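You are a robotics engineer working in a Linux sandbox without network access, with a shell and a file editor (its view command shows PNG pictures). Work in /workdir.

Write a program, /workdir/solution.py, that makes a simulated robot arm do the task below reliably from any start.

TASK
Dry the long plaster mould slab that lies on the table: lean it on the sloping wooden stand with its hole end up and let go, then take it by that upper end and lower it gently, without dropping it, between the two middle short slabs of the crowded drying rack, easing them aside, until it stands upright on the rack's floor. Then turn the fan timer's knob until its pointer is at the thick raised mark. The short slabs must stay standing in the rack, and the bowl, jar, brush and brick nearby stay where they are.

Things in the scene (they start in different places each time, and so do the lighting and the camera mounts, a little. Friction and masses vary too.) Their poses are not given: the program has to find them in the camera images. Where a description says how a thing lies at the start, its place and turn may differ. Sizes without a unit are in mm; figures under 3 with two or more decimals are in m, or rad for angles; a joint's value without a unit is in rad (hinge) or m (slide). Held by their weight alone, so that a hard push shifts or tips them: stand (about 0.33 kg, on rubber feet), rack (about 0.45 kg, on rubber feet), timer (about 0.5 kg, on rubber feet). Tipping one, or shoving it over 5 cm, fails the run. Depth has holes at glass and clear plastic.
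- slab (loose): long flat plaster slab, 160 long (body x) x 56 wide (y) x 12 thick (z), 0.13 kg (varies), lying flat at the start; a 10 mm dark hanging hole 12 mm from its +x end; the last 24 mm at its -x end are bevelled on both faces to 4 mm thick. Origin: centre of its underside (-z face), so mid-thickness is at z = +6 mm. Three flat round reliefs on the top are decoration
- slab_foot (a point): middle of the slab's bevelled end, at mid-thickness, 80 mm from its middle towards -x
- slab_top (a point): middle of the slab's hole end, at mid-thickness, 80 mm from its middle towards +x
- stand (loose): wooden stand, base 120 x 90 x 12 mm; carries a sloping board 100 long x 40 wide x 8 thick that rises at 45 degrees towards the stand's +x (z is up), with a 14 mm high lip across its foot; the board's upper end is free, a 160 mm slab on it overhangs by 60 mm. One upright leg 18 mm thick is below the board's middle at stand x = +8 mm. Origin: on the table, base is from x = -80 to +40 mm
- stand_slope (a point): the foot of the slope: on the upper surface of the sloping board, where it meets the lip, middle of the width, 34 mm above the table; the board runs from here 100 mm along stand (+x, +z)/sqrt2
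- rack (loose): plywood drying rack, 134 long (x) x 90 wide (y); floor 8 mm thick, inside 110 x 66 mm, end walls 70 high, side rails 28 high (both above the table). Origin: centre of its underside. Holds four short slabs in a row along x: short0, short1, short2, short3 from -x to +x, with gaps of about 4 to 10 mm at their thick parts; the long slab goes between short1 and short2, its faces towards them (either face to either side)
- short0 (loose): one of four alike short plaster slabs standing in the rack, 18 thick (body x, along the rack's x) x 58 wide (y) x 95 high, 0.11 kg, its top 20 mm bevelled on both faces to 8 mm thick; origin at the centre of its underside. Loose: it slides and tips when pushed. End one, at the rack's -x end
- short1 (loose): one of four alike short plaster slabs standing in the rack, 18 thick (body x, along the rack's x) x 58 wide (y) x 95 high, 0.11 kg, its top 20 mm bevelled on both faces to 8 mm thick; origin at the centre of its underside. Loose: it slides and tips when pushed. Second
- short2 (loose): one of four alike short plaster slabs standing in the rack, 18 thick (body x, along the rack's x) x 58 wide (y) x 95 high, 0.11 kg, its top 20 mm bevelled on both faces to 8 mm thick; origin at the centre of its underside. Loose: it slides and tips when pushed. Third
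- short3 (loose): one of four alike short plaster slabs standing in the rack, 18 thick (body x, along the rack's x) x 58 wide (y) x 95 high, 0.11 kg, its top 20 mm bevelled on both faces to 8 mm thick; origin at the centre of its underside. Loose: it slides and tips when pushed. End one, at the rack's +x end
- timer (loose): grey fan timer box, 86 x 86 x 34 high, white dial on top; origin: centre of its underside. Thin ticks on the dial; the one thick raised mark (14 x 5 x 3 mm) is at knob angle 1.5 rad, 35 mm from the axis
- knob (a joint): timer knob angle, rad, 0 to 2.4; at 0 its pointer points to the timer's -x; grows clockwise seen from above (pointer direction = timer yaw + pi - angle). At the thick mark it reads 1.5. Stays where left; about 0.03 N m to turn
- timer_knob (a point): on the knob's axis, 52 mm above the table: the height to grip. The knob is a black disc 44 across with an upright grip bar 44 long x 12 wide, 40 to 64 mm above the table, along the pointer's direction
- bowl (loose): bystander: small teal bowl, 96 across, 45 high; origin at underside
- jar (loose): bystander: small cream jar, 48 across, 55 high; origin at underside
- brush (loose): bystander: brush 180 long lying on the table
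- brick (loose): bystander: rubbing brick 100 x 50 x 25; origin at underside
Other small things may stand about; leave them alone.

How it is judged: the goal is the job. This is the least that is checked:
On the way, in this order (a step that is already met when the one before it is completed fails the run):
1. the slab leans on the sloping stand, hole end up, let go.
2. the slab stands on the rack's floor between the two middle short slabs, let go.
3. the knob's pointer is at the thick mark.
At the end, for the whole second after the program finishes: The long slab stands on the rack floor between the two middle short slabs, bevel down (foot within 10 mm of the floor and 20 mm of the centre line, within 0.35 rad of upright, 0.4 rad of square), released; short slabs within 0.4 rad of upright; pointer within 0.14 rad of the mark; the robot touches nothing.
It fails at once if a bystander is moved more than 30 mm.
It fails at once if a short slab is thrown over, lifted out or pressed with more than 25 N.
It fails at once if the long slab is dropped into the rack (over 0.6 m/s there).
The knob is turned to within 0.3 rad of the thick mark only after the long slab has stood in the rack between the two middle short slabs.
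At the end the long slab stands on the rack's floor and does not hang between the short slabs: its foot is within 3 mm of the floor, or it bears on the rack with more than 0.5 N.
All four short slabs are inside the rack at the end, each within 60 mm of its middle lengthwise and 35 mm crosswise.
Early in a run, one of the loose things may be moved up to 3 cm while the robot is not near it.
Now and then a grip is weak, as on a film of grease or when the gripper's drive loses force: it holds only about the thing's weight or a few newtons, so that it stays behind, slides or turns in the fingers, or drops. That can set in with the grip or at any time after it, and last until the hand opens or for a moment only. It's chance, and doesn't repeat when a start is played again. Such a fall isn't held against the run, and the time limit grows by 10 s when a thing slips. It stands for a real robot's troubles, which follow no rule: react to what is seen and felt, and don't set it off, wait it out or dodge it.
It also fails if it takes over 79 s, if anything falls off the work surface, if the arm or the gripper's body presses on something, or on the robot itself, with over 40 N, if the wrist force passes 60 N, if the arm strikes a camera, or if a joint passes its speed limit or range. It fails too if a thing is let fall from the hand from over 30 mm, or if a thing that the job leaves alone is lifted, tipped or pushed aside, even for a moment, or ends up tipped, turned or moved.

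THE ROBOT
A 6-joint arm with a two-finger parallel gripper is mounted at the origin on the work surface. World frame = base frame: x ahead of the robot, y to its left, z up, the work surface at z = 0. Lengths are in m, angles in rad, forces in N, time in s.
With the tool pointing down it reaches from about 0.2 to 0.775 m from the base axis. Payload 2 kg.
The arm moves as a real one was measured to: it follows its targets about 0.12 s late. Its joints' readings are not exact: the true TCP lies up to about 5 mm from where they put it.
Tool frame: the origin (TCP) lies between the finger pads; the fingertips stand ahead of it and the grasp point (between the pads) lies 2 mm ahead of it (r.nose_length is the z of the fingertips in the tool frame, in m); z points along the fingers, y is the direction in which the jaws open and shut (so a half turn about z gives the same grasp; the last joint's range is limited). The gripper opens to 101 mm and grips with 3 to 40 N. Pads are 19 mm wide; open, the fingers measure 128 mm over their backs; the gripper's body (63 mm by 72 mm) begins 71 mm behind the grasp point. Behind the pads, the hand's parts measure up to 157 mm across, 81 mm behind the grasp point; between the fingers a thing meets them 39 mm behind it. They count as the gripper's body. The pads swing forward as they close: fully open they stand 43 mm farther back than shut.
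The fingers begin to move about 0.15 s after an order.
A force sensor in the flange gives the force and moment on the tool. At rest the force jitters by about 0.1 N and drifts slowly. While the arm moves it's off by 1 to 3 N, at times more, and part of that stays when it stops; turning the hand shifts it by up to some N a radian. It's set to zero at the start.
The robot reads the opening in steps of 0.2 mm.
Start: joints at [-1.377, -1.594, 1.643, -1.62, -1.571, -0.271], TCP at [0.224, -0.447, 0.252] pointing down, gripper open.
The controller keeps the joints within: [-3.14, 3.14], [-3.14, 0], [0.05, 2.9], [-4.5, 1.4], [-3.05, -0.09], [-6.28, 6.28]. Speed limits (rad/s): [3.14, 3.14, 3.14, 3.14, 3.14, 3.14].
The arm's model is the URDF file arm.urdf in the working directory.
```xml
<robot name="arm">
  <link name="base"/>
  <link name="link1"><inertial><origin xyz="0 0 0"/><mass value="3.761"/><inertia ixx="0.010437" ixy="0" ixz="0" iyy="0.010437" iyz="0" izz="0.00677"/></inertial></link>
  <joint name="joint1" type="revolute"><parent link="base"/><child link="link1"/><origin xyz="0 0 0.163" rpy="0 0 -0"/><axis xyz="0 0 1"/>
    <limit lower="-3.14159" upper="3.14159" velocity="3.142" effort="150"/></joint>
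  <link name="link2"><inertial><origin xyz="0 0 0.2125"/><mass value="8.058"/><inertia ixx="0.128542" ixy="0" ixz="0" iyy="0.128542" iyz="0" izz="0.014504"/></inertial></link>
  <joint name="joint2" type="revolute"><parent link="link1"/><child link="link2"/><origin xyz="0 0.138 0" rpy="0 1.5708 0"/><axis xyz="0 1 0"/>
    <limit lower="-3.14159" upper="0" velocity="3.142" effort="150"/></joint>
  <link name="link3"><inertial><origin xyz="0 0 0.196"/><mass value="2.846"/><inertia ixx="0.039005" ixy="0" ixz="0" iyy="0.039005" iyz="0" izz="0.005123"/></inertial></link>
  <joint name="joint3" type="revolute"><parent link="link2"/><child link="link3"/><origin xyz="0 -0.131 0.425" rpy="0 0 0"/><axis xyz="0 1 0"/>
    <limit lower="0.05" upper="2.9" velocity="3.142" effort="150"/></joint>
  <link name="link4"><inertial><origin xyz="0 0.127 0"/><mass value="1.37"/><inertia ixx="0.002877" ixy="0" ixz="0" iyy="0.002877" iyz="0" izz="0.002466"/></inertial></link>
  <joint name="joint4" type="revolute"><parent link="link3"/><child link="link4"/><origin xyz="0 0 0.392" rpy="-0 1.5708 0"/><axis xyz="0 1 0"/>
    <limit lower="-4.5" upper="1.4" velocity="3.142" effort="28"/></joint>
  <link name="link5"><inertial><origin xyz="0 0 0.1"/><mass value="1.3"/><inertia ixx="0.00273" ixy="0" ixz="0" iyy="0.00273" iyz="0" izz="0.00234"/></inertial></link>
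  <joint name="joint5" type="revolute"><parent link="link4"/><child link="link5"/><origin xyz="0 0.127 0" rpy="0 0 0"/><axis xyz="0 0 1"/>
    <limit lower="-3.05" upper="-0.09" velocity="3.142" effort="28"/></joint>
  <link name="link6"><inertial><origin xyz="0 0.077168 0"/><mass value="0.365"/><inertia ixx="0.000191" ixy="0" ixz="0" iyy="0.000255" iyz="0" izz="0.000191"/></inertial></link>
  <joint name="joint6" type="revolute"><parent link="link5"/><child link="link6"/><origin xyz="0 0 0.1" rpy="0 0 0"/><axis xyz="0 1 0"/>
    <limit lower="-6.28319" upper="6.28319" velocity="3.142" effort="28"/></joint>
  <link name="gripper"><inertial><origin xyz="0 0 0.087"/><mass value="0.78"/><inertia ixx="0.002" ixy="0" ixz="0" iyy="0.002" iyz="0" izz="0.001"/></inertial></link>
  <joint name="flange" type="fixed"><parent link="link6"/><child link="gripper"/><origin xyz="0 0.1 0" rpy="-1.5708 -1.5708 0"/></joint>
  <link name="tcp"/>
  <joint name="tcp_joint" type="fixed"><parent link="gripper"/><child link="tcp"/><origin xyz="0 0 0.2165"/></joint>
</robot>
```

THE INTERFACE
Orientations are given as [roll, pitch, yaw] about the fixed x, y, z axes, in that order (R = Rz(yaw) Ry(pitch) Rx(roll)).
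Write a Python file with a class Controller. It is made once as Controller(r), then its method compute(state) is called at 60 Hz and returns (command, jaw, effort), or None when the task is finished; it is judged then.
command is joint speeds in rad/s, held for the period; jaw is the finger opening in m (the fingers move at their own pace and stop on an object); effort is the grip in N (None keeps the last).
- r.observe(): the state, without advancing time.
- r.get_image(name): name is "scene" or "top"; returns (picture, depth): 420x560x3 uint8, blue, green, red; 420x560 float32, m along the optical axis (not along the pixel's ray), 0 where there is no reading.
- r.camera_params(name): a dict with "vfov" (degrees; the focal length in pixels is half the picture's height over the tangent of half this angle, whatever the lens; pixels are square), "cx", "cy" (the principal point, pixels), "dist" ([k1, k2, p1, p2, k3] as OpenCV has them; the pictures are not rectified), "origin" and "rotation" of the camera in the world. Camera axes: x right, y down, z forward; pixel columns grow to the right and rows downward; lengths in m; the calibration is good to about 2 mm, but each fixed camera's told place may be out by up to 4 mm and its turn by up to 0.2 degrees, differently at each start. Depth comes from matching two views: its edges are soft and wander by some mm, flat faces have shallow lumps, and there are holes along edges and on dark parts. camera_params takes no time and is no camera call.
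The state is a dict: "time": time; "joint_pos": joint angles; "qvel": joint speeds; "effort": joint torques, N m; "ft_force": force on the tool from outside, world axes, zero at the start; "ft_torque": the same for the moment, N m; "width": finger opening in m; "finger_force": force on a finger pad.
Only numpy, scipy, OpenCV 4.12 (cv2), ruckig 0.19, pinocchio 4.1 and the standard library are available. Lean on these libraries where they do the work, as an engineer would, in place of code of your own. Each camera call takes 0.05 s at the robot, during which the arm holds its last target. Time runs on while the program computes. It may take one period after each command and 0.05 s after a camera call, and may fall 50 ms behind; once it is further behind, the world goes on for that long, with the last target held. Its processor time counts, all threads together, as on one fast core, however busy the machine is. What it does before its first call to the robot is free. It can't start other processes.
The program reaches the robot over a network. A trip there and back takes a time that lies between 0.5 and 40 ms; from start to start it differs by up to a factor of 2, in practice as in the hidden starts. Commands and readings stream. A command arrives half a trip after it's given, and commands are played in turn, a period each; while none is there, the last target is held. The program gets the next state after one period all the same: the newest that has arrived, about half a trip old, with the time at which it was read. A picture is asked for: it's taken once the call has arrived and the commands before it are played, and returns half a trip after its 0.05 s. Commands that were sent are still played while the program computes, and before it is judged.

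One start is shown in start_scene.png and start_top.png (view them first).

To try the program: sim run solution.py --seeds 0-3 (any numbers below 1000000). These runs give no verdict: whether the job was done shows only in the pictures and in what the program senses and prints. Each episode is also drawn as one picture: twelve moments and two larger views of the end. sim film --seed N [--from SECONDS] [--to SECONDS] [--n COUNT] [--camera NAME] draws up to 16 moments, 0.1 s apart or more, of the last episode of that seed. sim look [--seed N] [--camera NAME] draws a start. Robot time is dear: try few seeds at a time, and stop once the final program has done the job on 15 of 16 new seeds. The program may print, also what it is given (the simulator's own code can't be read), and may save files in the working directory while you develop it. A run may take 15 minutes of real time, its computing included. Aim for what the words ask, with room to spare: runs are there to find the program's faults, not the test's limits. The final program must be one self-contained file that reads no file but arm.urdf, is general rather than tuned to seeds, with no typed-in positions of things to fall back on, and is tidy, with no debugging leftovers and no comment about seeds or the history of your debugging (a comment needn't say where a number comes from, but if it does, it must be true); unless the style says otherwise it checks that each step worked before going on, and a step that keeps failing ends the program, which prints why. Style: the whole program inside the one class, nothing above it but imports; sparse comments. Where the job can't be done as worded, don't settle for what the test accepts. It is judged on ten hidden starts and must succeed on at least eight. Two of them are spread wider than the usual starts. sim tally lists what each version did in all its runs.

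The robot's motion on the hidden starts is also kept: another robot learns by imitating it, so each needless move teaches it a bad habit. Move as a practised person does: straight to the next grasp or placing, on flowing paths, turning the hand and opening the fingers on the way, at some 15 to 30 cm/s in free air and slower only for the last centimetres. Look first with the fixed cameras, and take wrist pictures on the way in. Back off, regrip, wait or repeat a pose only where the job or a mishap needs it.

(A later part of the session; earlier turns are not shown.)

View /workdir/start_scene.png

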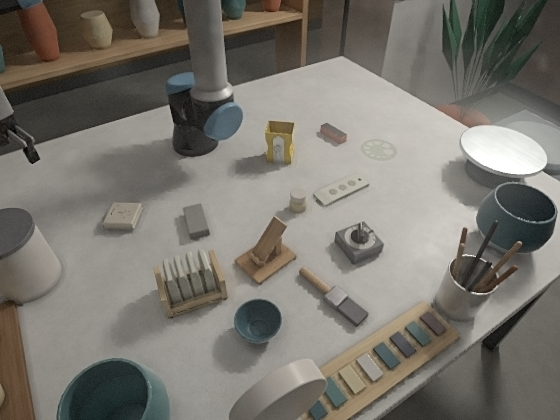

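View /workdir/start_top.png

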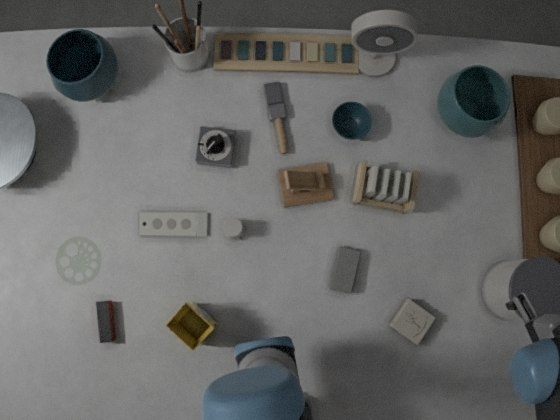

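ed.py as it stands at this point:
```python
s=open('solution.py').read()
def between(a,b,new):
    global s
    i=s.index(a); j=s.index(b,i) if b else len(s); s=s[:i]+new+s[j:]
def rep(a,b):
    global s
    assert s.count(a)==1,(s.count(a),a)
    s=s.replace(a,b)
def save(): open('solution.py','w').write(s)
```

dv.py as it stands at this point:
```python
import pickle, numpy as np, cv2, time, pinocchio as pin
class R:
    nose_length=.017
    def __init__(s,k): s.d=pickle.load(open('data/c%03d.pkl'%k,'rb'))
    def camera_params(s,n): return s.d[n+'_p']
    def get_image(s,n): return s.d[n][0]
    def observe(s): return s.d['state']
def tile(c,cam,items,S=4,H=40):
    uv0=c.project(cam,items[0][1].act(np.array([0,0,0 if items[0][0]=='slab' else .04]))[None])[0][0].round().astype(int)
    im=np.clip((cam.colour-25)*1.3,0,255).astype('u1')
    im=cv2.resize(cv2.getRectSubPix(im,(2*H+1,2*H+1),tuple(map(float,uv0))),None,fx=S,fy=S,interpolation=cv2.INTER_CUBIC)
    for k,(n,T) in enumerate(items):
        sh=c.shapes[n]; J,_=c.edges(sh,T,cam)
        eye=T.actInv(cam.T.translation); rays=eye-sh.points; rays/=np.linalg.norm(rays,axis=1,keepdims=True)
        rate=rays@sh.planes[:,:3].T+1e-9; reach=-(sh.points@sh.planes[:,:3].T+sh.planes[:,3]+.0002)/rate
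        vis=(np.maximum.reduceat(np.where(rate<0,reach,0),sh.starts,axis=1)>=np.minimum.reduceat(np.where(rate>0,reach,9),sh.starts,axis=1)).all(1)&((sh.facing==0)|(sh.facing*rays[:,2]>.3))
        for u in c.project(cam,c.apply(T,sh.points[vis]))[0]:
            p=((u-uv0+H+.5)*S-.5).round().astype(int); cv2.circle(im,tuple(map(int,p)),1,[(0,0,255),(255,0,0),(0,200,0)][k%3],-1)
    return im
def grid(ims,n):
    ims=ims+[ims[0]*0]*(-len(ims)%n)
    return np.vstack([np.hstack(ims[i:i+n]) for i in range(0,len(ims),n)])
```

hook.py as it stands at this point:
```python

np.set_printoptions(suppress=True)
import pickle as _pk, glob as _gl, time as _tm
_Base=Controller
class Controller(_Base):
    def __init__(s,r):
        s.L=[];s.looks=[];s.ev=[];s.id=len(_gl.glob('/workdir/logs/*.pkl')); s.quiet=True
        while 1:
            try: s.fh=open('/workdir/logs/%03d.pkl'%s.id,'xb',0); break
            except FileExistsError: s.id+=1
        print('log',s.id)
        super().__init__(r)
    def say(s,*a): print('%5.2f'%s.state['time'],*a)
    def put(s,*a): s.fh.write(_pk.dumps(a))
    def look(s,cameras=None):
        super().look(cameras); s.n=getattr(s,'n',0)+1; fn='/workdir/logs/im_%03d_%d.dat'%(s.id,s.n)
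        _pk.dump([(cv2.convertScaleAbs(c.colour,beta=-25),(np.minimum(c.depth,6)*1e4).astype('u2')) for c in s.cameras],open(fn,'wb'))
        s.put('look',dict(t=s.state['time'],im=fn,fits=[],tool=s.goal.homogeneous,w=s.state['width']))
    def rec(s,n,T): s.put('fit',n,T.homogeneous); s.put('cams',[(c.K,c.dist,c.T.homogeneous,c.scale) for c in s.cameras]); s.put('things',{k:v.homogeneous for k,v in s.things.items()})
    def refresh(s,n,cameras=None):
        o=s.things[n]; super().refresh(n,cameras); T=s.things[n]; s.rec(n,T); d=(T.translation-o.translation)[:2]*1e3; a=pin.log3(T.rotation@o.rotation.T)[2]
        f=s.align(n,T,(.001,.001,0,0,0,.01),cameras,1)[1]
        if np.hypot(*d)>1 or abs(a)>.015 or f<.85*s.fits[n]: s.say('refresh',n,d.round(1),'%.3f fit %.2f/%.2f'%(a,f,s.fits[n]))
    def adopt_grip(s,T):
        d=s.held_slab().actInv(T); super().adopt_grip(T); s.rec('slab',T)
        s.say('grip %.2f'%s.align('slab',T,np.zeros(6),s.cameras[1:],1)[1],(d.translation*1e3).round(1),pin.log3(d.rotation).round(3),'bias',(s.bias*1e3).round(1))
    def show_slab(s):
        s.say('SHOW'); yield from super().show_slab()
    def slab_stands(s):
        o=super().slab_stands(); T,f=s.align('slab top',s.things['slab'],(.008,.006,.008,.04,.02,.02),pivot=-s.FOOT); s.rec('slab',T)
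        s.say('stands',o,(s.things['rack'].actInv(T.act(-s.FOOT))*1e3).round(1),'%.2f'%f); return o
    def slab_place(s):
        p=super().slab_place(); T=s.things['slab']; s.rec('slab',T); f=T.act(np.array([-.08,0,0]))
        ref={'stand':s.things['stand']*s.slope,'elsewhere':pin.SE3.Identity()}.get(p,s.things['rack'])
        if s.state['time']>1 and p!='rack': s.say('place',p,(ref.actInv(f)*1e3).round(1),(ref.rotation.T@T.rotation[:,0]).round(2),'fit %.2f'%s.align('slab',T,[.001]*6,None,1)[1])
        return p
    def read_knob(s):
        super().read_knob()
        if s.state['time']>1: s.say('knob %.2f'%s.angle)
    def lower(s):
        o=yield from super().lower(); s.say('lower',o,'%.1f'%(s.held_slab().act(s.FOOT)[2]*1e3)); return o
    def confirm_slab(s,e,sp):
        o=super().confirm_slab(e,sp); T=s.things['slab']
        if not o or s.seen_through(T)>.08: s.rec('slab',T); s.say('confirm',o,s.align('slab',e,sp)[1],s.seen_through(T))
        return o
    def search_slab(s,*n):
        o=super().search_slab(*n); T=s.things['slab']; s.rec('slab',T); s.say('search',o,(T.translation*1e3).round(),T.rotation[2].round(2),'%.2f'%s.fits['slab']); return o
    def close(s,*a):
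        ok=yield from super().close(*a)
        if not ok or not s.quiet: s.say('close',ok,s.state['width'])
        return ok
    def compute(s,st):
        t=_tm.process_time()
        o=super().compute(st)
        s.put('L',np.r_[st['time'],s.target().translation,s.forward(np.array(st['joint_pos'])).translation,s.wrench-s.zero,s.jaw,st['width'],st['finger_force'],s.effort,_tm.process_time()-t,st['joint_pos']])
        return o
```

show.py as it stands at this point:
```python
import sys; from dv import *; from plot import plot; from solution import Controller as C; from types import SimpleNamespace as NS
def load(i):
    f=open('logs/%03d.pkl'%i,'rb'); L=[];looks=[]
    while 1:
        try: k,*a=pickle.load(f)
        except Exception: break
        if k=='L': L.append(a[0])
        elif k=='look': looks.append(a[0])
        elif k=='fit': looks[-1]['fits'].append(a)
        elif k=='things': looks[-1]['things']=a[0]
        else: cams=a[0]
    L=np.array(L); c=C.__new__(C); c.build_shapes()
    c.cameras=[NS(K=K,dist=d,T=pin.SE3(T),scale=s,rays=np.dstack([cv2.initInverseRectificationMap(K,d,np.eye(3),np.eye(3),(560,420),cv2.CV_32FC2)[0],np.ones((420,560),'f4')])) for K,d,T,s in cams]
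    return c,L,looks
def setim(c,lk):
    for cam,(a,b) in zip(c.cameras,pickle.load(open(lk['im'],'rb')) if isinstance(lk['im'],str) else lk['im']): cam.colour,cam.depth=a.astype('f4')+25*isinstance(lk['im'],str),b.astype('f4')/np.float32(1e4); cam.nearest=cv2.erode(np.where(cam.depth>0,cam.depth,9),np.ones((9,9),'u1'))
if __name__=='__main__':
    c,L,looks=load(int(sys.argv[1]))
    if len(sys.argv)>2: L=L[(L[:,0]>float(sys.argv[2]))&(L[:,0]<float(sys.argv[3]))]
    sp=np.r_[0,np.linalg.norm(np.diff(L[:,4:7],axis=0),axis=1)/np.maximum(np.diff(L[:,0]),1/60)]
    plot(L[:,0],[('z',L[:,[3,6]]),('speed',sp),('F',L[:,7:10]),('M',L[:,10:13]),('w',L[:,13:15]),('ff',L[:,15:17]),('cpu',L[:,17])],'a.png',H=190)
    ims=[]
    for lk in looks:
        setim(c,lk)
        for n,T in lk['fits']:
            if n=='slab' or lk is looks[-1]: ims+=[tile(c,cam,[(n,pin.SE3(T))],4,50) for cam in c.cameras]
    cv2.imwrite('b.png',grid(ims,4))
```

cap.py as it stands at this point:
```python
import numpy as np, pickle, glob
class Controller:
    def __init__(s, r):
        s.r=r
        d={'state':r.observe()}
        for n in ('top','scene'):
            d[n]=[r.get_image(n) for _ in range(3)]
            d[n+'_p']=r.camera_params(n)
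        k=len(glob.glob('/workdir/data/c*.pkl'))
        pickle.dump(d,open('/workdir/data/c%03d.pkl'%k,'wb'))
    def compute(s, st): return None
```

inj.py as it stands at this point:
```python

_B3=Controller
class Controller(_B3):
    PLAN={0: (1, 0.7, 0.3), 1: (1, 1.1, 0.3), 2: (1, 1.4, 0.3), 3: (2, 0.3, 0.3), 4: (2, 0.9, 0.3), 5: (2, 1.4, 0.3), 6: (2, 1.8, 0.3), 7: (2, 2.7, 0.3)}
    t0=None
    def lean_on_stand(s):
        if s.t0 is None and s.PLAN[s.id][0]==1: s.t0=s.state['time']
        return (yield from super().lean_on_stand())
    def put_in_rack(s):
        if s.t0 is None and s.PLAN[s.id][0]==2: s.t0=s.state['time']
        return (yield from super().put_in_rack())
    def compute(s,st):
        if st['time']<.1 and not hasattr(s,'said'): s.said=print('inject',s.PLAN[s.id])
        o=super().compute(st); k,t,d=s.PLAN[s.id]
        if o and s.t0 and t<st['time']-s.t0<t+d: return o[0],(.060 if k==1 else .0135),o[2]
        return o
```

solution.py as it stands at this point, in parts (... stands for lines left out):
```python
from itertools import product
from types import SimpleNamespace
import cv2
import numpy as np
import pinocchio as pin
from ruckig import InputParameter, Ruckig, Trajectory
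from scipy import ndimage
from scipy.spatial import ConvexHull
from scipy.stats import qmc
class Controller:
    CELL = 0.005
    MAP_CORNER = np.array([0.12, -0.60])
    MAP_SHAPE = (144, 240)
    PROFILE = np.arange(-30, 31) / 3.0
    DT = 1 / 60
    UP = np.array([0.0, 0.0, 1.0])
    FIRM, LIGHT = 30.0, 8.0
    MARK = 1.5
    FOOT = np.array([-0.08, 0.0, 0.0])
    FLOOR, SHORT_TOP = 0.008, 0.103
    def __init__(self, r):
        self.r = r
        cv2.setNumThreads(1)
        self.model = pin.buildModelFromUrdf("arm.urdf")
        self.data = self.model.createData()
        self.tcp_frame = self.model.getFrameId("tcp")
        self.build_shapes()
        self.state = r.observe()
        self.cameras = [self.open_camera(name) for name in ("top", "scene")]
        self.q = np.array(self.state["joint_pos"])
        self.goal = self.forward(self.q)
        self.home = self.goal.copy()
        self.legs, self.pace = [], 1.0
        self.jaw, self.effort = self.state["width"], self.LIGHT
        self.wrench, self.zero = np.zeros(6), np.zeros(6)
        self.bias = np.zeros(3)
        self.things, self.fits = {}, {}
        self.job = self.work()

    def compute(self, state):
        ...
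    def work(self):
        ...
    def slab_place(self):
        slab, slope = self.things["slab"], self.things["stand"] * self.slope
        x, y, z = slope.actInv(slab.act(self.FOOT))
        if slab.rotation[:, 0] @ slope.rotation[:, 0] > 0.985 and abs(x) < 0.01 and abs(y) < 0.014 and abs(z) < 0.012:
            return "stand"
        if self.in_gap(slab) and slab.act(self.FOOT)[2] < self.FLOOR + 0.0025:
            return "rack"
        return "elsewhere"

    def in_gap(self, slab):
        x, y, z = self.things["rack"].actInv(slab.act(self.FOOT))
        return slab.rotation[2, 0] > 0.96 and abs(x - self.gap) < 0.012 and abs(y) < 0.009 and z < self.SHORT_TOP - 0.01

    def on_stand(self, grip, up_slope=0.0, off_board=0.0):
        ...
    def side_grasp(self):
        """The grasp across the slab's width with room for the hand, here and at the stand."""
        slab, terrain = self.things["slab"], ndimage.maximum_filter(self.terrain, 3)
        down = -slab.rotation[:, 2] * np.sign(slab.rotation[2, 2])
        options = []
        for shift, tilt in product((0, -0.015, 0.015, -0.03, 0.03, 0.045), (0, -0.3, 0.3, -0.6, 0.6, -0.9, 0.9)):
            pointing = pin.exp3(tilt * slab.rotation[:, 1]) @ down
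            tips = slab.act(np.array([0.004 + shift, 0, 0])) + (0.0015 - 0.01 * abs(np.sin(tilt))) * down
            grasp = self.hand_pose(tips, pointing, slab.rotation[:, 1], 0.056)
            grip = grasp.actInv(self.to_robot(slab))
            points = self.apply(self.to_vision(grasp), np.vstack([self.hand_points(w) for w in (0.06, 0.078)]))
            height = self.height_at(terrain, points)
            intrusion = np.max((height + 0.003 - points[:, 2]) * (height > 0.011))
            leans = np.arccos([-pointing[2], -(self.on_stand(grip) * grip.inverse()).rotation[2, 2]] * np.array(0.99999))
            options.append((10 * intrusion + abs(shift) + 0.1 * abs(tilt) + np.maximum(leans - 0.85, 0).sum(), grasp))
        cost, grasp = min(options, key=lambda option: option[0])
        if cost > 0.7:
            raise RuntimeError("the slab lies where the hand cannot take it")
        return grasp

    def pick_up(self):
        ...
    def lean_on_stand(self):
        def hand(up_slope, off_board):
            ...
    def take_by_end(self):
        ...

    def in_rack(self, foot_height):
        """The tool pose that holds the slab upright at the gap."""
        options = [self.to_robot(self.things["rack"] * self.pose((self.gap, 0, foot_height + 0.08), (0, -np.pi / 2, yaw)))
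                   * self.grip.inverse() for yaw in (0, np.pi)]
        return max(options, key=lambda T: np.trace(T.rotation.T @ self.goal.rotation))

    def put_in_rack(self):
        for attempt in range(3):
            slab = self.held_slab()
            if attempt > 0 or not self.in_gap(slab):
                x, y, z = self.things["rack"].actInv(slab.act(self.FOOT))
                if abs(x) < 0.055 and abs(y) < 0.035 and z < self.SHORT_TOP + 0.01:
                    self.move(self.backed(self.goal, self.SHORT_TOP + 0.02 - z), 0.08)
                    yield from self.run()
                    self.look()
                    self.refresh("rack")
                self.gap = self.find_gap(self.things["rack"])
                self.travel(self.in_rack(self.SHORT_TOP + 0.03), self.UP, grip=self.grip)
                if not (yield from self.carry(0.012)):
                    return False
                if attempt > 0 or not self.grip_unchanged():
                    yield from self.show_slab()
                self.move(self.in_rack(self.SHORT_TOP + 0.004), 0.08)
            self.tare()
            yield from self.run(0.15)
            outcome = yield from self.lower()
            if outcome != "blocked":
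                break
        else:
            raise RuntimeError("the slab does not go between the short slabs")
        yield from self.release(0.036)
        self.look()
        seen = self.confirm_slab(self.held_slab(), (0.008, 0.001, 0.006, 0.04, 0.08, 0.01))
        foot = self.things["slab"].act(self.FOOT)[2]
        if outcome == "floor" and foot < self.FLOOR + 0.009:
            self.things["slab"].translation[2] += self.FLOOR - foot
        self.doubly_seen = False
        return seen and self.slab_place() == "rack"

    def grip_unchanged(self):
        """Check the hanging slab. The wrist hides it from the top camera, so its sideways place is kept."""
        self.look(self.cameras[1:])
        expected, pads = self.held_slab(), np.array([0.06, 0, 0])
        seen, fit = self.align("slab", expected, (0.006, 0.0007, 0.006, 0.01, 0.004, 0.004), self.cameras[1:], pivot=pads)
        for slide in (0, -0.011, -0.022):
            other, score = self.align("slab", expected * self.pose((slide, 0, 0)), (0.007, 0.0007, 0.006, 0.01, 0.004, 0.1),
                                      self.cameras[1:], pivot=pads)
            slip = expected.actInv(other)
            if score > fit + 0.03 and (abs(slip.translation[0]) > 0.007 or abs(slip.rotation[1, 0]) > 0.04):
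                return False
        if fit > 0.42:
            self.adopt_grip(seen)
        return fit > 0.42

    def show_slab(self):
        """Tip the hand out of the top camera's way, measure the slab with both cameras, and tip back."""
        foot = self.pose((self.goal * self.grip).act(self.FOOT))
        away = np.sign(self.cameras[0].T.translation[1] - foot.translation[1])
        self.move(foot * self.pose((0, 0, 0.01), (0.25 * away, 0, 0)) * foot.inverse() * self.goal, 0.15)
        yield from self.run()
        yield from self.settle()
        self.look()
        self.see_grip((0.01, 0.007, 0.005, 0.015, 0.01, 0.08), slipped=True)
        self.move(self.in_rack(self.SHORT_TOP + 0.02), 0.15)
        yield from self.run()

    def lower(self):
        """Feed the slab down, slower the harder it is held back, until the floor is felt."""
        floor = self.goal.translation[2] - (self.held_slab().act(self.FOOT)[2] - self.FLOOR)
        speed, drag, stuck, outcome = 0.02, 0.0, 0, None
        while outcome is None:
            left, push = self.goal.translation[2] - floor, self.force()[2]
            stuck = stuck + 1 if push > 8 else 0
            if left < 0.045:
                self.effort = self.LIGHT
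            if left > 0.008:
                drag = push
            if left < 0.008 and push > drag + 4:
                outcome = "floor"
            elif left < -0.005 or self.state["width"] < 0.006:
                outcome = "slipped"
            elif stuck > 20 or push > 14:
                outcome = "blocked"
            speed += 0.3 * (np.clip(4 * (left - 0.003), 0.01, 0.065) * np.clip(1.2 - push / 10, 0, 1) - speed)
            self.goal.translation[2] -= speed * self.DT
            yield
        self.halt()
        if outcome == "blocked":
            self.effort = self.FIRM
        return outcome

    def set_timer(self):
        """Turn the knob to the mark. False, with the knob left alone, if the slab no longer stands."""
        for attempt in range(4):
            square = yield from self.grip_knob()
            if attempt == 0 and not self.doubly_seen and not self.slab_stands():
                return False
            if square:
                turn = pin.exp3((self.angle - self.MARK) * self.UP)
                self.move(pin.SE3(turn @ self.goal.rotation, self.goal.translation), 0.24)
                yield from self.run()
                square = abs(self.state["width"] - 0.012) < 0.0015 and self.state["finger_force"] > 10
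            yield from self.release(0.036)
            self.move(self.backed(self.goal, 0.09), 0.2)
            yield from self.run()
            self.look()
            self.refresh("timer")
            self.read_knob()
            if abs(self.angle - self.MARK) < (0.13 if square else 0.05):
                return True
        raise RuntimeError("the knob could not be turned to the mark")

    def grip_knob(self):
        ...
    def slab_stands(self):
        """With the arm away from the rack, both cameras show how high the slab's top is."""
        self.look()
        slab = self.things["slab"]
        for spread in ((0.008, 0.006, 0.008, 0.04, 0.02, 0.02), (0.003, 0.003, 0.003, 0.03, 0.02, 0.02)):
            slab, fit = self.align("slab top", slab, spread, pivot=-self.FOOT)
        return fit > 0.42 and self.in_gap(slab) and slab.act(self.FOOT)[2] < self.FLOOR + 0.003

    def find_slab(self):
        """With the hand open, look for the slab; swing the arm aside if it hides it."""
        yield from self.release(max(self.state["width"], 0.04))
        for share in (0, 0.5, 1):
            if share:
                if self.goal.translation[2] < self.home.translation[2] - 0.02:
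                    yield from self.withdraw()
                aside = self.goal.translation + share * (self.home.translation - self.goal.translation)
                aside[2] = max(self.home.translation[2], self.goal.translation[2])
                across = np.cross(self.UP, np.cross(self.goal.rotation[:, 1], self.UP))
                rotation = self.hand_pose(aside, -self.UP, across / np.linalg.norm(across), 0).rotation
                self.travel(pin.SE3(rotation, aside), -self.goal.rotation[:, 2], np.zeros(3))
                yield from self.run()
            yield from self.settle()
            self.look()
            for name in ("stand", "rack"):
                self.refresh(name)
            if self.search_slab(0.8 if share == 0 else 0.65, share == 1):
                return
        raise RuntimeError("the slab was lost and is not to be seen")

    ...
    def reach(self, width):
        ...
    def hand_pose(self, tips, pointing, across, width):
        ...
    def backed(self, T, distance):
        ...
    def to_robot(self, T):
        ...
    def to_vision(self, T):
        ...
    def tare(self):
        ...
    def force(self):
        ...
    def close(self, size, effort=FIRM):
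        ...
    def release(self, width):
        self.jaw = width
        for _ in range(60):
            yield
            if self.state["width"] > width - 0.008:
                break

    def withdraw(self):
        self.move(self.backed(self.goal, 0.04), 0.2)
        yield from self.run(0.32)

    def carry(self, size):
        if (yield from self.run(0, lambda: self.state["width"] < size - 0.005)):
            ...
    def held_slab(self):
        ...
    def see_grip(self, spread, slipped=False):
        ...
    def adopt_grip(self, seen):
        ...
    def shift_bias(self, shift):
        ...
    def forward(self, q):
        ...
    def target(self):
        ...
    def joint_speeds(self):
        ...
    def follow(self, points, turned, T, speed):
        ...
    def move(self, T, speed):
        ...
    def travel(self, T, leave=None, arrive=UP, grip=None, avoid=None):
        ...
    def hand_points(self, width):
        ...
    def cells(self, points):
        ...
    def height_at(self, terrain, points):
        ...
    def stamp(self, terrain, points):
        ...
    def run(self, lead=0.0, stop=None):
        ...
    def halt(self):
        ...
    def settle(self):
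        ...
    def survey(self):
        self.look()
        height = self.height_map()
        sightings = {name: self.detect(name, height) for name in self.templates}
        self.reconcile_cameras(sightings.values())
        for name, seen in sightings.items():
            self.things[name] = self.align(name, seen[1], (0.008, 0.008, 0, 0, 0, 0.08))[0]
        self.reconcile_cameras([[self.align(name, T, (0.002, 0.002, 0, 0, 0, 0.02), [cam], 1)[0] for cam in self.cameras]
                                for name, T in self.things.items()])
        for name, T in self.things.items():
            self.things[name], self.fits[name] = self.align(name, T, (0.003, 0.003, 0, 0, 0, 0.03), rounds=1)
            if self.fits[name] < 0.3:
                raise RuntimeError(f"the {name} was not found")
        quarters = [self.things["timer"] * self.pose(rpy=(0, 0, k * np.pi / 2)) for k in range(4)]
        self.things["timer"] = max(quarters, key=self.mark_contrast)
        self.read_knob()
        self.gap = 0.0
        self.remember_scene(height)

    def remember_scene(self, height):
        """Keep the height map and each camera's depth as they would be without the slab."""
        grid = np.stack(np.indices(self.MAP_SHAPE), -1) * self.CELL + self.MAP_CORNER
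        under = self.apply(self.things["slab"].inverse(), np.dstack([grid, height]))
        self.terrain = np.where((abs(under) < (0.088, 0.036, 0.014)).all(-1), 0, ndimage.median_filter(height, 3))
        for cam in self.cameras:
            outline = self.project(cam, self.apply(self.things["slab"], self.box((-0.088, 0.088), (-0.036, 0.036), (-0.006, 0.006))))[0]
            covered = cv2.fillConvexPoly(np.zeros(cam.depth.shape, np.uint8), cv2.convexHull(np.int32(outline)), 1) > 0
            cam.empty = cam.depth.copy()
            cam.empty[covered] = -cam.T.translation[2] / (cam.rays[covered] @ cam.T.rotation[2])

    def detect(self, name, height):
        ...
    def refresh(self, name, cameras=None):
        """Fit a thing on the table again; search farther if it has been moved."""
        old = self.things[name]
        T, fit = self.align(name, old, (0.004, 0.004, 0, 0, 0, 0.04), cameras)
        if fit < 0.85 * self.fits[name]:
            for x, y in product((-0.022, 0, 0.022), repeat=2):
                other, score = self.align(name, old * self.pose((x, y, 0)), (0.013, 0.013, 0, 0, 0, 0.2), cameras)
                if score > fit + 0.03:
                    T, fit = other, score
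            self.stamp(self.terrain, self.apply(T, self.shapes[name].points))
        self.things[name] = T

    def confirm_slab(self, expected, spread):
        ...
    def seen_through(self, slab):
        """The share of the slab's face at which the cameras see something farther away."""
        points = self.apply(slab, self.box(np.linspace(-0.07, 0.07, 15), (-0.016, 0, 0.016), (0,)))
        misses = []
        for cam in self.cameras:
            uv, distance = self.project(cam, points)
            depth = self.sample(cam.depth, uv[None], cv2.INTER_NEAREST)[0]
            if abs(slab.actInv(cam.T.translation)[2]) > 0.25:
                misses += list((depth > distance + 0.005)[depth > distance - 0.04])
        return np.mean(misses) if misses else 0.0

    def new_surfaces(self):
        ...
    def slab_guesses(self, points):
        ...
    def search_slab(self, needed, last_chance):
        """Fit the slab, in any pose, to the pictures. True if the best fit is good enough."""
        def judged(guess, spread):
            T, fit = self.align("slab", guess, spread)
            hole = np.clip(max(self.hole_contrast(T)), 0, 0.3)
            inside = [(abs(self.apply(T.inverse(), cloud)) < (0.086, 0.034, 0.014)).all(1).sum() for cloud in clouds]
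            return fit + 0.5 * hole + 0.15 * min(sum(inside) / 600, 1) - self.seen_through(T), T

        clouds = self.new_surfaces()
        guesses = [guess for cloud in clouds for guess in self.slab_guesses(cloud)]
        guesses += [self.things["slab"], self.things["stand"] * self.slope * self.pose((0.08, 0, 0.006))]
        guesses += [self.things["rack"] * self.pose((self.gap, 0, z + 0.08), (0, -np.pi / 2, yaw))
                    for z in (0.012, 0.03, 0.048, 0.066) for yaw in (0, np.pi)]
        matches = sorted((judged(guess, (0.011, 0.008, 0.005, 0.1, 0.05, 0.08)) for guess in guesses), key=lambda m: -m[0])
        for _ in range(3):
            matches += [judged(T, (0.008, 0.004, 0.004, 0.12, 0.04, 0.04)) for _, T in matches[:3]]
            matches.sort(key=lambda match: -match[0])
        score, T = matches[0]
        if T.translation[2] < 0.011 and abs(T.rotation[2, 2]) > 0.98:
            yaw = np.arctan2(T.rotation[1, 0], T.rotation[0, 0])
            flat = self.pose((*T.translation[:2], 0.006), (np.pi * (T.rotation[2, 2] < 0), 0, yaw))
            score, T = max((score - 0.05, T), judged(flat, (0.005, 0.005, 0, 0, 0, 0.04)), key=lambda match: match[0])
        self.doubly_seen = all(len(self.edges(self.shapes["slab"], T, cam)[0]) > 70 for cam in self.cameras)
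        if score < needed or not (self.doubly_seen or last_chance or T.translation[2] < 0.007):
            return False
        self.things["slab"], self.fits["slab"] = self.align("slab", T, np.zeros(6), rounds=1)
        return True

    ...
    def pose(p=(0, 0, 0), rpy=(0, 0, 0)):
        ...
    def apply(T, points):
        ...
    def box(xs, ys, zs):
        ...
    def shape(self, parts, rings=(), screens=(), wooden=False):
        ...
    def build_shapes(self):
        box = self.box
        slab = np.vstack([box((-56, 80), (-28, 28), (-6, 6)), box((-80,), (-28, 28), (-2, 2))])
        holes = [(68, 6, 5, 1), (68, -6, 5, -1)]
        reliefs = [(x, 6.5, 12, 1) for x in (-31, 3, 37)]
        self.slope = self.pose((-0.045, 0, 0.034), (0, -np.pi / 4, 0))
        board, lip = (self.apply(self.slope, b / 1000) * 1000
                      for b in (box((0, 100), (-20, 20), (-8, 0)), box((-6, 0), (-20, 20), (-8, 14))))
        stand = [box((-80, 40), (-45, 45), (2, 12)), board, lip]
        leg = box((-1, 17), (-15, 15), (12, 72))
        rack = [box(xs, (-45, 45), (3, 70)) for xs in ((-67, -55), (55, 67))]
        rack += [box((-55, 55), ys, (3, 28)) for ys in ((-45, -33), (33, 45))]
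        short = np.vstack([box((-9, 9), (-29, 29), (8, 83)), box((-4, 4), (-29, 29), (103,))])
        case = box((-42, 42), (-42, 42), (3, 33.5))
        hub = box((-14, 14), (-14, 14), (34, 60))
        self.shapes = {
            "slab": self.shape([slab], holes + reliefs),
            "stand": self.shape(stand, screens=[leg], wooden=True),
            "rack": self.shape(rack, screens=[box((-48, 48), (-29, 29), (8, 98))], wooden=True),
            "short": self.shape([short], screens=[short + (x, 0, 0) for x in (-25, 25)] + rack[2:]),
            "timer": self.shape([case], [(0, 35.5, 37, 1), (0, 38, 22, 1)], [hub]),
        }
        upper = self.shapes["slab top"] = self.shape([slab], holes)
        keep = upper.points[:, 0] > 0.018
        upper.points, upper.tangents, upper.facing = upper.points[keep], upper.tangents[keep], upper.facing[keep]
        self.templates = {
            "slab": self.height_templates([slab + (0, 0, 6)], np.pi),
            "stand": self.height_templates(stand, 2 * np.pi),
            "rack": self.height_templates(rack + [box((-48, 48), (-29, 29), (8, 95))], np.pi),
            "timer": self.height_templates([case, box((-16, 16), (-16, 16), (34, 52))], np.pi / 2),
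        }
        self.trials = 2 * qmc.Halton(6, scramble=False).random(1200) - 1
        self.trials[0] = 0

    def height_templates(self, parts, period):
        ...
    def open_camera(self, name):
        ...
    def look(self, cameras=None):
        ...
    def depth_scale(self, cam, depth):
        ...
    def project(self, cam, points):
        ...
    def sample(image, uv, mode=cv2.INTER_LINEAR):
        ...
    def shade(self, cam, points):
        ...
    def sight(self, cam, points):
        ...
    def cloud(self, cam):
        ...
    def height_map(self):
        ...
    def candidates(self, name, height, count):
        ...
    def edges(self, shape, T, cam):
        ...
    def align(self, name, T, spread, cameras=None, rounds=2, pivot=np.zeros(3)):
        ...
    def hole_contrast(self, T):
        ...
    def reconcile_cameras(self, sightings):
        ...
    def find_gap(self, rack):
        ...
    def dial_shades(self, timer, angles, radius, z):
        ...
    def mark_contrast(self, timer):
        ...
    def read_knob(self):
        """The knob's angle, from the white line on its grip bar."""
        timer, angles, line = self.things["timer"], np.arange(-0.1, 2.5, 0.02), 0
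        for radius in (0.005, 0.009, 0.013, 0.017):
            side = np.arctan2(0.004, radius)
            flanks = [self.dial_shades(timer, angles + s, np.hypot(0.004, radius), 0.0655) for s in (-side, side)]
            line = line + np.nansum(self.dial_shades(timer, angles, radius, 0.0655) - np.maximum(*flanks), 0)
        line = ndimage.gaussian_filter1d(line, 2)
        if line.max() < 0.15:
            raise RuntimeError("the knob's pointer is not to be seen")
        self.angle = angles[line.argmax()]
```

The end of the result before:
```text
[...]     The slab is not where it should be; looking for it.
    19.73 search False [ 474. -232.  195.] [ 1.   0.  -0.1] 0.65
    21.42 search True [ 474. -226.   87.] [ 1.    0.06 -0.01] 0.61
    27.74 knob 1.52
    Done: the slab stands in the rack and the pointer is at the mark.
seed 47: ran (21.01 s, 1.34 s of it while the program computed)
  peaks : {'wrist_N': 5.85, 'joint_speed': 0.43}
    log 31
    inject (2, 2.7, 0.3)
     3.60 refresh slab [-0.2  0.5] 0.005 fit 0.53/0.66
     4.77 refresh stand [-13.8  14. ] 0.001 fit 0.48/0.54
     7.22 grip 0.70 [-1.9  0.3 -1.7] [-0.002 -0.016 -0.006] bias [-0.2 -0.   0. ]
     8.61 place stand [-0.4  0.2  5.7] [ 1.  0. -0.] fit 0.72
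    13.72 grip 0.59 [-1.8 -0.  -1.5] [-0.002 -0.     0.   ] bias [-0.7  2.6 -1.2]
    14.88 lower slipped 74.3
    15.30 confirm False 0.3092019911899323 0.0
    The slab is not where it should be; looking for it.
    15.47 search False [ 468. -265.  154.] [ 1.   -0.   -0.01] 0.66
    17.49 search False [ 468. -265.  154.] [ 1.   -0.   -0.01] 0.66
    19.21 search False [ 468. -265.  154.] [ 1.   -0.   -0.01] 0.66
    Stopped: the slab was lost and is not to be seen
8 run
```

```bash
cd /workdir; python - <<'E'
from show import *
ims=[]
c,L,lk=load(29); k=lk[-1]; setim(c,k); T=pin.SE3(lk[-2]['things']['timer']); ims+=[tile(c,cam,[('timer',T)],8,25)[:404,:404] for cam in c.cameras]
c,L,lk=load(30); k=lk[-1]; setim(c,k); T=pin.SE3(k['things']['slab']); ims+=[tile(c,cam,[('slab',T)],4,50) for cam in c.cameras]
c,L,lk=load(31); 
for k in (lk[-3],lk[-1]):
    setim(c,k); T=pin.SE3(k['things']['rack'])*c.pose((0,0,.088),(0,-np.pi/2,0)); ims+=[tile(c,cam,[('slab',T)],4,50) for cam in c.cameras]
cv2.imwrite('c.png',grid(ims,4))
T2,f=c.align('slab',T,(.01,.008,.005,.1,.05,.08)); print(f,c.seen_through(T2),c.hole_contrast(T2))
E
```

View /workdir/c.png

```text
0.41213307922438397 1.0 [0.01007366 0.01158094]
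```

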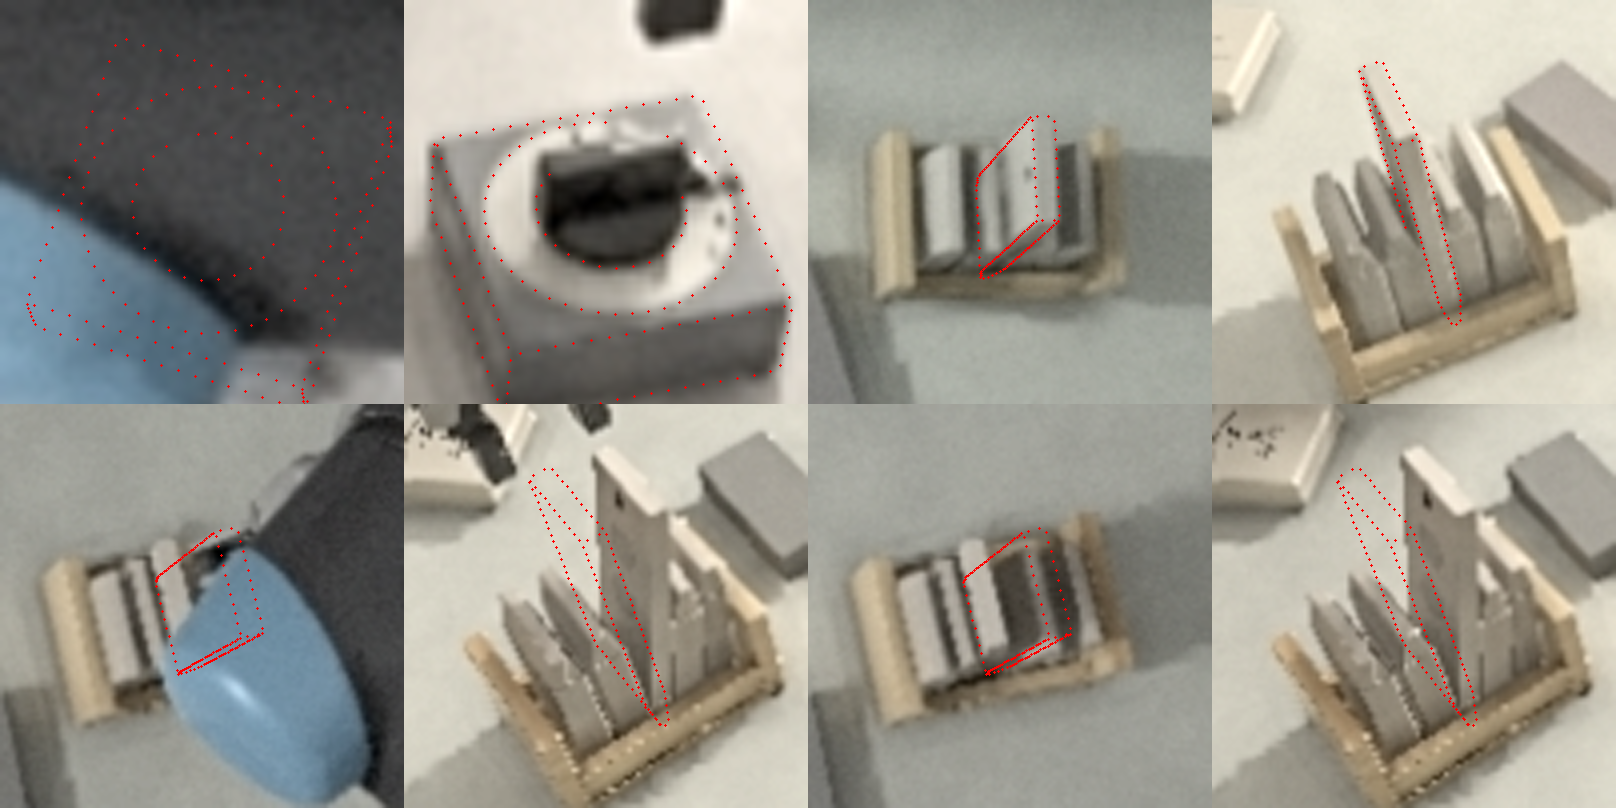

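```bash
cd /workdir; python - <<'E'
from ed import *
# knob
rep('''        if line.max() < 0.15:
            raise RuntimeError("the knob's pointer is not to be seen")
        self.angle = angles[line.argmax()]
''','''        self.angle = angles[line.argmax()]
        if line.max() < 0.4:
            bars = [self.align("bar", timer * self.pose(rpy=(0, 0, -a)), (0, 0, 0, 0, 0, 0.15)) for a in angles[5::12]]
            self.angle = self.dial_angle(max(bars, key=lambda match: match[1])[0])

    def dial_angle(self, T):
        """The knob angle at which the bar lies along the x axis of T."""
        x, y, _ = self.things["timer"].actInv(T).rotation[:, 0]
        return (np.arctan2(-y, x) + 0.37) % np.pi - 0.37
''')
rep("from the white line on its grip bar.","from the white line on its grip bar or, if glare hides that, from the bar's edges.")
rep('''(0, 38, 22, 1)], [hub]),\n''','''(0, 38, 22, 1)], [hub]),\n            "bar": self.shape([box((-22, 22), (-6, 6), (40, 65))]),\n''')
rep('''            if abs(self.angle - self.MARK) < (0.13 if square else 0.05):
''','''            if square and abs(self.angle - self.dial_angle(self.goal)) < 0.2:
                self.angle = self.dial_angle(self.goal)
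            if abs(self.angle - self.MARK) < 0.06:
''')
# leaning in the gap
rep('''        if self.in_gap(slab) and slab.act(self.FOOT)[2] < self.FLOOR + 0.0025:
            return "rack"
        return "elsewhere"
''','''        return "rack" if self.stands(slab) else "elsewhere"

    def stands(self, slab):
        return self.in_gap(slab) and slab.rotation[2, 0] > np.cos(0.27) and slab.act(self.FOOT)[2] < self.FLOOR + 0.003
''')
rep("return fit > 0.42 and self.in_gap(slab) and slab.act(self.FOOT)[2] < self.FLOOR + 0.003","return fit > 0.42 and self.stands(slab)")
rep("slab.rotation[2, 0] > 0.96 and abs(x - self.gap) < 0.012","slab.rotation[2, 0] > 0.88 and abs(x - self.gap) < 0.012")
between("    def put_in_rack(self):","            outcome = yield from self.lower()",'''    def put_in_rack(self):
        for attempt in range(3):
            slab = self.held_slab()
            if attempt == 0 and self.in_gap(slab):
                self.move(self.in_rack(max(slab.act(self.FOOT)[2], self.FLOOR + 0.01)), 0.06)
                yield from self.run()
            elif not (yield from self.bring_over_gap(doubtful=attempt > 0)):
                return False
            self.tare()
            yield from self.run(0.15)
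''')
rep('''    def grip_unchanged(self):''','''    def bring_over_gap(self, doubtful):
        x, y, z = self.things["rack"].actInv(self.held_slab().act(self.FOOT))
        if abs(x) < 0.055 and abs(y) < 0.035 and z < self.SHORT_TOP + 0.01:
            self.move(self.backed(self.goal, self.SHORT_TOP + 0.025 - z), 0.1)
            yield from self.run()
            self.look()
            self.refresh("rack")
        self.gap = self.find_gap(self.things["rack"])
        self.travel(self.in_rack(self.SHORT_TOP + 0.03), self.UP, grip=self.grip)
        if not (yield from self.carry(0.012)):
            return False
        if doubtful or not self.grip_unchanged():
            if not (yield from self.show_slab()):
                return False
        self.move(self.in_rack(self.SHORT_TOP + 0.004), 0.08)
        return True

    def grip_unchanged(self):''')
rep('''(0.25 * away, 0, 0)) * foot.inverse() * self.goal, 0.15)
        yield from self.run()
        yield from self.settle()
''','''(0.25 * away, 0, 0)) * foot.inverse() * self.goal, 0.15)
        if not (yield from self.carry(0.012)):
            return False
''')
rep('''+ 0.02), 0.15)
        yield from self.run()
''','''+ 0.02), 0.15)
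        return (yield from self.carry(0.012))
''')
rep("left < -0.005","left < -0.007")
rep('''        guesses += [self.things["rack"] * self.pose((self.gap, 0, z + 0.08), (0, -np.pi / 2, yaw))
                    for z in (0.012, 0.03, 0.048, 0.066) for yaw in (0, np.pi)]
''','''        guesses += [guess for cloud in clouds for guess in self.rack_guesses(cloud)]
''')
rep('''    def search_slab(''','''    def rack_guesses(self, points):
        """Poses of a slab that sticks out of one of the rack's gaps and reaches up to the highest of these points."""
        x, y, z = self.apply(self.things["rack"].inverse(), points).T
        peak = np.percentile(z, 98)
        if peak < 0.14 or abs(np.median(x)) > 0.1 or abs(np.median(y)) > 0.06:
            return []
        top = np.median(x[z > peak - 0.01])
        guesses = []
        for foot, roll in product((-0.05, -0.025, -0.007, 0, 0.007, 0.025, 0.05), (0, np.pi)):
            lean = np.arcsin(np.clip((top - foot) / 0.16, -0.7, 0.7))
            guesses.append(self.things["rack"] * self.pose((top, 0, peak - 0.002), (0, lean - np.pi / 2, 0))
                           * self.pose(self.FOOT, (roll, 0, 0)))
        return guesses

    def search_slab(''')
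rep('''            self.stamp(self.terrain, self.apply(T, self.shapes[name].points))
        self.things[name] = T
''','''        if name != "slab" and np.linalg.norm(T.translation - old.translation) > 0.004:
            source = self.apply(old * T.inverse(), self.grid)
            moved = self.height_at(self.terrain, source) * self.footprint(name, T)
            self.terrain = np.maximum(self.terrain * ~self.footprint(name, old), moved)
        self.things[name] = T

    def footprint(self, name, T):
        local, outline = self.apply(T.inverse(), self.grid)[..., :2], self.shapes[name].points[:, :2]
        return ((local > outline.min(0) - 0.008) & (local < outline.max(0) + 0.008)).all(-1)
''')
between("        grid = np.stack(np.indices","        for cam in self.cameras:\n            outline",'''        under_slab = self.footprint("slab", self.things["slab"]) & (height < 0.02)
        self.terrain = np.where(under_slab, 0, ndimage.median_filter(height, 3))
''')
rep("        self.build_shapes()\n","""        self.grid = np.dstack([*(self.MAP_CORNER[:, None, None] + self.CELL * np.indices(self.MAP_SHAPE)), np.zeros(self.MAP_SHAPE)])
        self.build_shapes()
""")
rep("(0, -0.015, 0.015, -0.03, 0.03, 0.045)","(0, -0.015, 0.015, -0.03, 0.03, -0.045, 0.045, 0.06)")
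rep("10 * intrusion + abs(shift) + 0.1 * abs(tilt) + np.maximum(leans - 0.85, 0).sum(), grasp))","30 * intrusion + abs(shift) + 0.1 * abs(tilt) + np.maximum(leans - 0.85, 0).sum(), grasp))")
rep("if cost > 0.7:","if cost > 1:")
save()
h=open('hook.py').read()
h=h.replace("s.say('SHOW'); yield from super().show_slab()","s.say('SHOW'); return (yield from super().show_slab())")
open('hook.py','w').write(h)
h=open('show.py').read()
h=h.replace("c.build_shapes()","c.build_shapes(); c.grid=np.dstack([*(c.MAP_CORNER[:,None,None]+c.CELL*np.indices(c.MAP_SHAPE)),np.zeros(c.MAP_SHAPE)])")
open('show.py','w').write(h)
E
cat > t6.py <<'E'
from show import *
def prep(i,j):
    c,L,lk=load(i); setim(c,lk[0]); c.things={k:pin.SE3(v) for k,v in lk[0]['things'].items()}; c.remember_scene(c.height_map())
    k=lk[j]; setim(c,k); th=k.get('things',lk[j-1]['things']); c.things={n:pin.SE3(v) for n,v in th.items()}; c.goal=pin.SE3(k['tool']); c.bias=np.array([-.001,.002,0]); c.state={'width':k['w']}; c.r=R(0); c.gap=0; c.fits={}
    return c
if __name__=='__main__':
  for i,j in((31,-3),(31,-2),(31,-1),(30,-1),(22,-1),(23,-1),(21,-1),(12,-1)):
    c=prep(i,j); c.things['slab']=c.pose((.3,.3,.1)); ok=c.search_slab(.65,True); T=c.things['slab']; print(i,ok,c.doubly_seen,(c.things['rack'].actInv(T.act(c.FOOT))*1e3).round(1),T.rotation[2].round(2),c.fits,c.slab_place())
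  o=[]
  for i in [1,2,3,4,5,7]+list(range(8,31)):
    c,L,lk=load(i); setim(c,lk[-1]); c.things={n:pin.SE3(v) for n,v in lk[-1].get('things',lk[-2]['things']).items()}; c.read_knob(); a=c.angle
    b=c.dial_angle(max([c.align('bar',c.things['timer']*c.pose(rpy=(0,0,-a)),(0,0,0,0,0,.15)) for a in np.arange(0,2.5,.24)],key=lambda m:m[1])[0]); o.append((a,b))
  print(np.array(o).T.round(2))
E
OMP_NUM_THREADS=1 python t6.py
```

```text
31 True False [-2.1 -0.6  7.1] [ 0.98 -0.   -0.22] {'slab': 0.6725999416029617} rack
31 True True [-3.  -2.1  7.4] [ 0.97  0.   -0.23] {'slab': 0.6335834389132534} rack
31 True True [-2.7 -2.3  7.2] [ 0.97  0.01 -0.22] {'slab': 0.6244309223190075} rack
30 True True [1.9 4.5 6.7] [ 1.    0.06 -0.  ] {'slab': 0.5783551280928069} rack
22 True True [-0.2 -3.   8.5] [ 1.    0.01 -0.  ] {'slab': 0.6716072785477855} rack
23 True True [2.  3.2 7.5] [ 1.    0.03 -0.01] {'slab': 0.6749934567165926} rack
21 True True [4.4 5.2 8.2] [ 1.   -0.04  0.03] {'slab': 0.5824376889566627} rack
12 True True [-6.9 50.9 54.3] [-0.19 -0.95  0.26] {'slab': 0.5321844997902538} elsewhere
[[1.48 1.5  1.46 1.48 1.48 1.5  1.52 1.48 1.52 1.48 1.48 1.48 1.46 1.5
  1.5  1.54 1.46 1.48 1.48 1.54 1.48 1.46 1.5  1.48 1.5  1.48 1.48 1.93
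  1.52]
 [1.94 1.43 1.43 1.41 1.4  1.44 1.47 1.43 1.44 1.45 1.67 1.71 1.68 2.4
  1.43 1.45 2.39 1.43 1.67 1.45 1.42 1.44 1.48 2.41 1.69 1.46 1.43 1.93
  1.49]]
```

```bash
cd /workdir; python - <<'E'
from ed import *
between("        if line.max() < 0.4:","    def dial_angle",'''        return angles[line.argmax()] if line.max() > 0.35 else None

''')
rep("        self.angle = angles[line.argmax()]\n","")
rep("from the white line on its grip bar or, if glare hides that, from the bar's edges.","from the white line on its grip bar; None if glare or the arm hides it.")
rep('''            "bar": self.shape([box((-22, 22), (-6, 6), (40, 65))]),\n''','')
between("            self.look()\n            self.refresh(\"timer\")\n            self.read_knob()","            if abs(self.angle - self.MARK) < 0.06",'''            self.look()
            self.refresh("timer")
            seen, felt = self.read_knob(), self.dial_angle(self.goal)
            if seen is None and not square:
                yield from self.step_aside(0.4)
                self.look()
                seen = self.read_knob()
                if seen is None:
                    raise RuntimeError("the knob's pointer is not to be seen")
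            self.angle = felt if square and (seen is None or abs(seen - felt) < 0.2) else seen
''')
rep("        self.read_knob()\n        self.gap",'''        self.angle = self.read_knob()
        if self.angle is None:
            raise RuntimeError("the knob's pointer is not to be seen")
        self.gap''')
between("                if self.goal.translation[2] < self.home","            yield from self.settle()\n            self.look()\n            for name","                yield from self.step_aside(share)\n")
rep('''    def withdraw(self):''','''    def step_aside(self, share):
        """Clear the cameras' view by going that share of the way to where the arm began."""
        if self.goal.translation[2] < self.home.translation[2] - 0.02:
            yield from self.withdraw()
        aside = self.goal.translation + share * (self.home.translation - self.goal.translation)
        aside[2] = max(self.home.translation[2], self.goal.translation[2])
        across = self.goal.rotation[:, 1] * (1, 1, 0)
        rotation = self.hand_pose(aside, -self.UP, across / np.linalg.norm(across), 0).rotation
        self.travel(pin.SE3(rotation, aside), -self.goal.rotation[:, 2], np.zeros(3))
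        yield from self.run()

    def withdraw(self):''')
save()
h=open('hook.py').read()
h=h.replace("""        super().read_knob()
        if s.state['time']>1: s.say('knob %.2f'%s.angle)""","""        o=super().read_knob()
        if s.state['time']>1: s.say('knob',o and round(o,2),'felt %.2f'%s.dial_angle(s.goal))
        return o""")
open('hook.py','w').write(h)
h=open('mkinj.py').read()
h=h.replace("    def compute","""    def grip_knob(s):
        o=yield from super().grip_knob()
        if s.t0 is None and s.PLAN[s.id][0]==3: s.t0=s.state['time']
        return o
    def compute""").replace("(.060 if k==1 else .0135)","{1:.060,2:.0135,3:.03}[k]")
open('mkinj.py','w').write(h)
E
mv data/c0* /tmp/; sim run cap.py --seeds 100-159 | grep -c ran
cat > t7.py <<'E'
from dv import *; from solution import Controller as C
import glob
c=C(R(0)); ims=[]; O=[]
for k in range(len(glob.glob('data/c*.pkl'))):
    c.r=R(k); c.cameras=[c.open_camera(n) for n in('top','scene')]; c.things={}; c.fits={}
    try: c.survey(); g=c.side_grasp()
    except RuntimeError as e: print(k,e); continue
    T=c.things; row=[c.fits[n] for n in T]+[c.find_gap(T['rack'])*1e3,c.angle,c.mark_contrast(T['timer']),c.hole_contrast(T['slab'])[0],T['slab'].actInv(g.translation)[0]*1e3,g.rotation[2,2]]
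    for n in T: row+=[*T[n].translation[:2],np.arctan2(T[n].rotation[1,0],T[n].rotation[0,0])]
    O.append(row)
    if abs(row[8]-4)>1 or row[9]>-.99: print(k,'shifted',row[8:10]); ims.append(tile(c,c.cameras[0],[('slab',T['slab'])],3,60))
np.set_printoptions(suppress=True,linewidth=200); print(np.min(O,0).round(2)); print(np.max(O,0).round(2))
if ims: cv2.imwrite('c.png',grid(ims,5))
E
OMP_NUM_THREADS=1 python t7.py
```

```text
60
[ 0.51  0.43  0.42  0.62 -1.    0.1   1.42  0.33  4.   -1.    0.41  0.15  1.16  0.45 -0.1   1.3   0.43 -0.36  1.28  0.6   0.06 -0.36]
[ 0.79  0.6   0.57  0.79  2.5   0.78  2.78  1.25  4.   -1.    0.56  0.34  2.12  0.59  0.04  1.9   0.6  -0.2   1.87  0.71  0.22  0.44]
```

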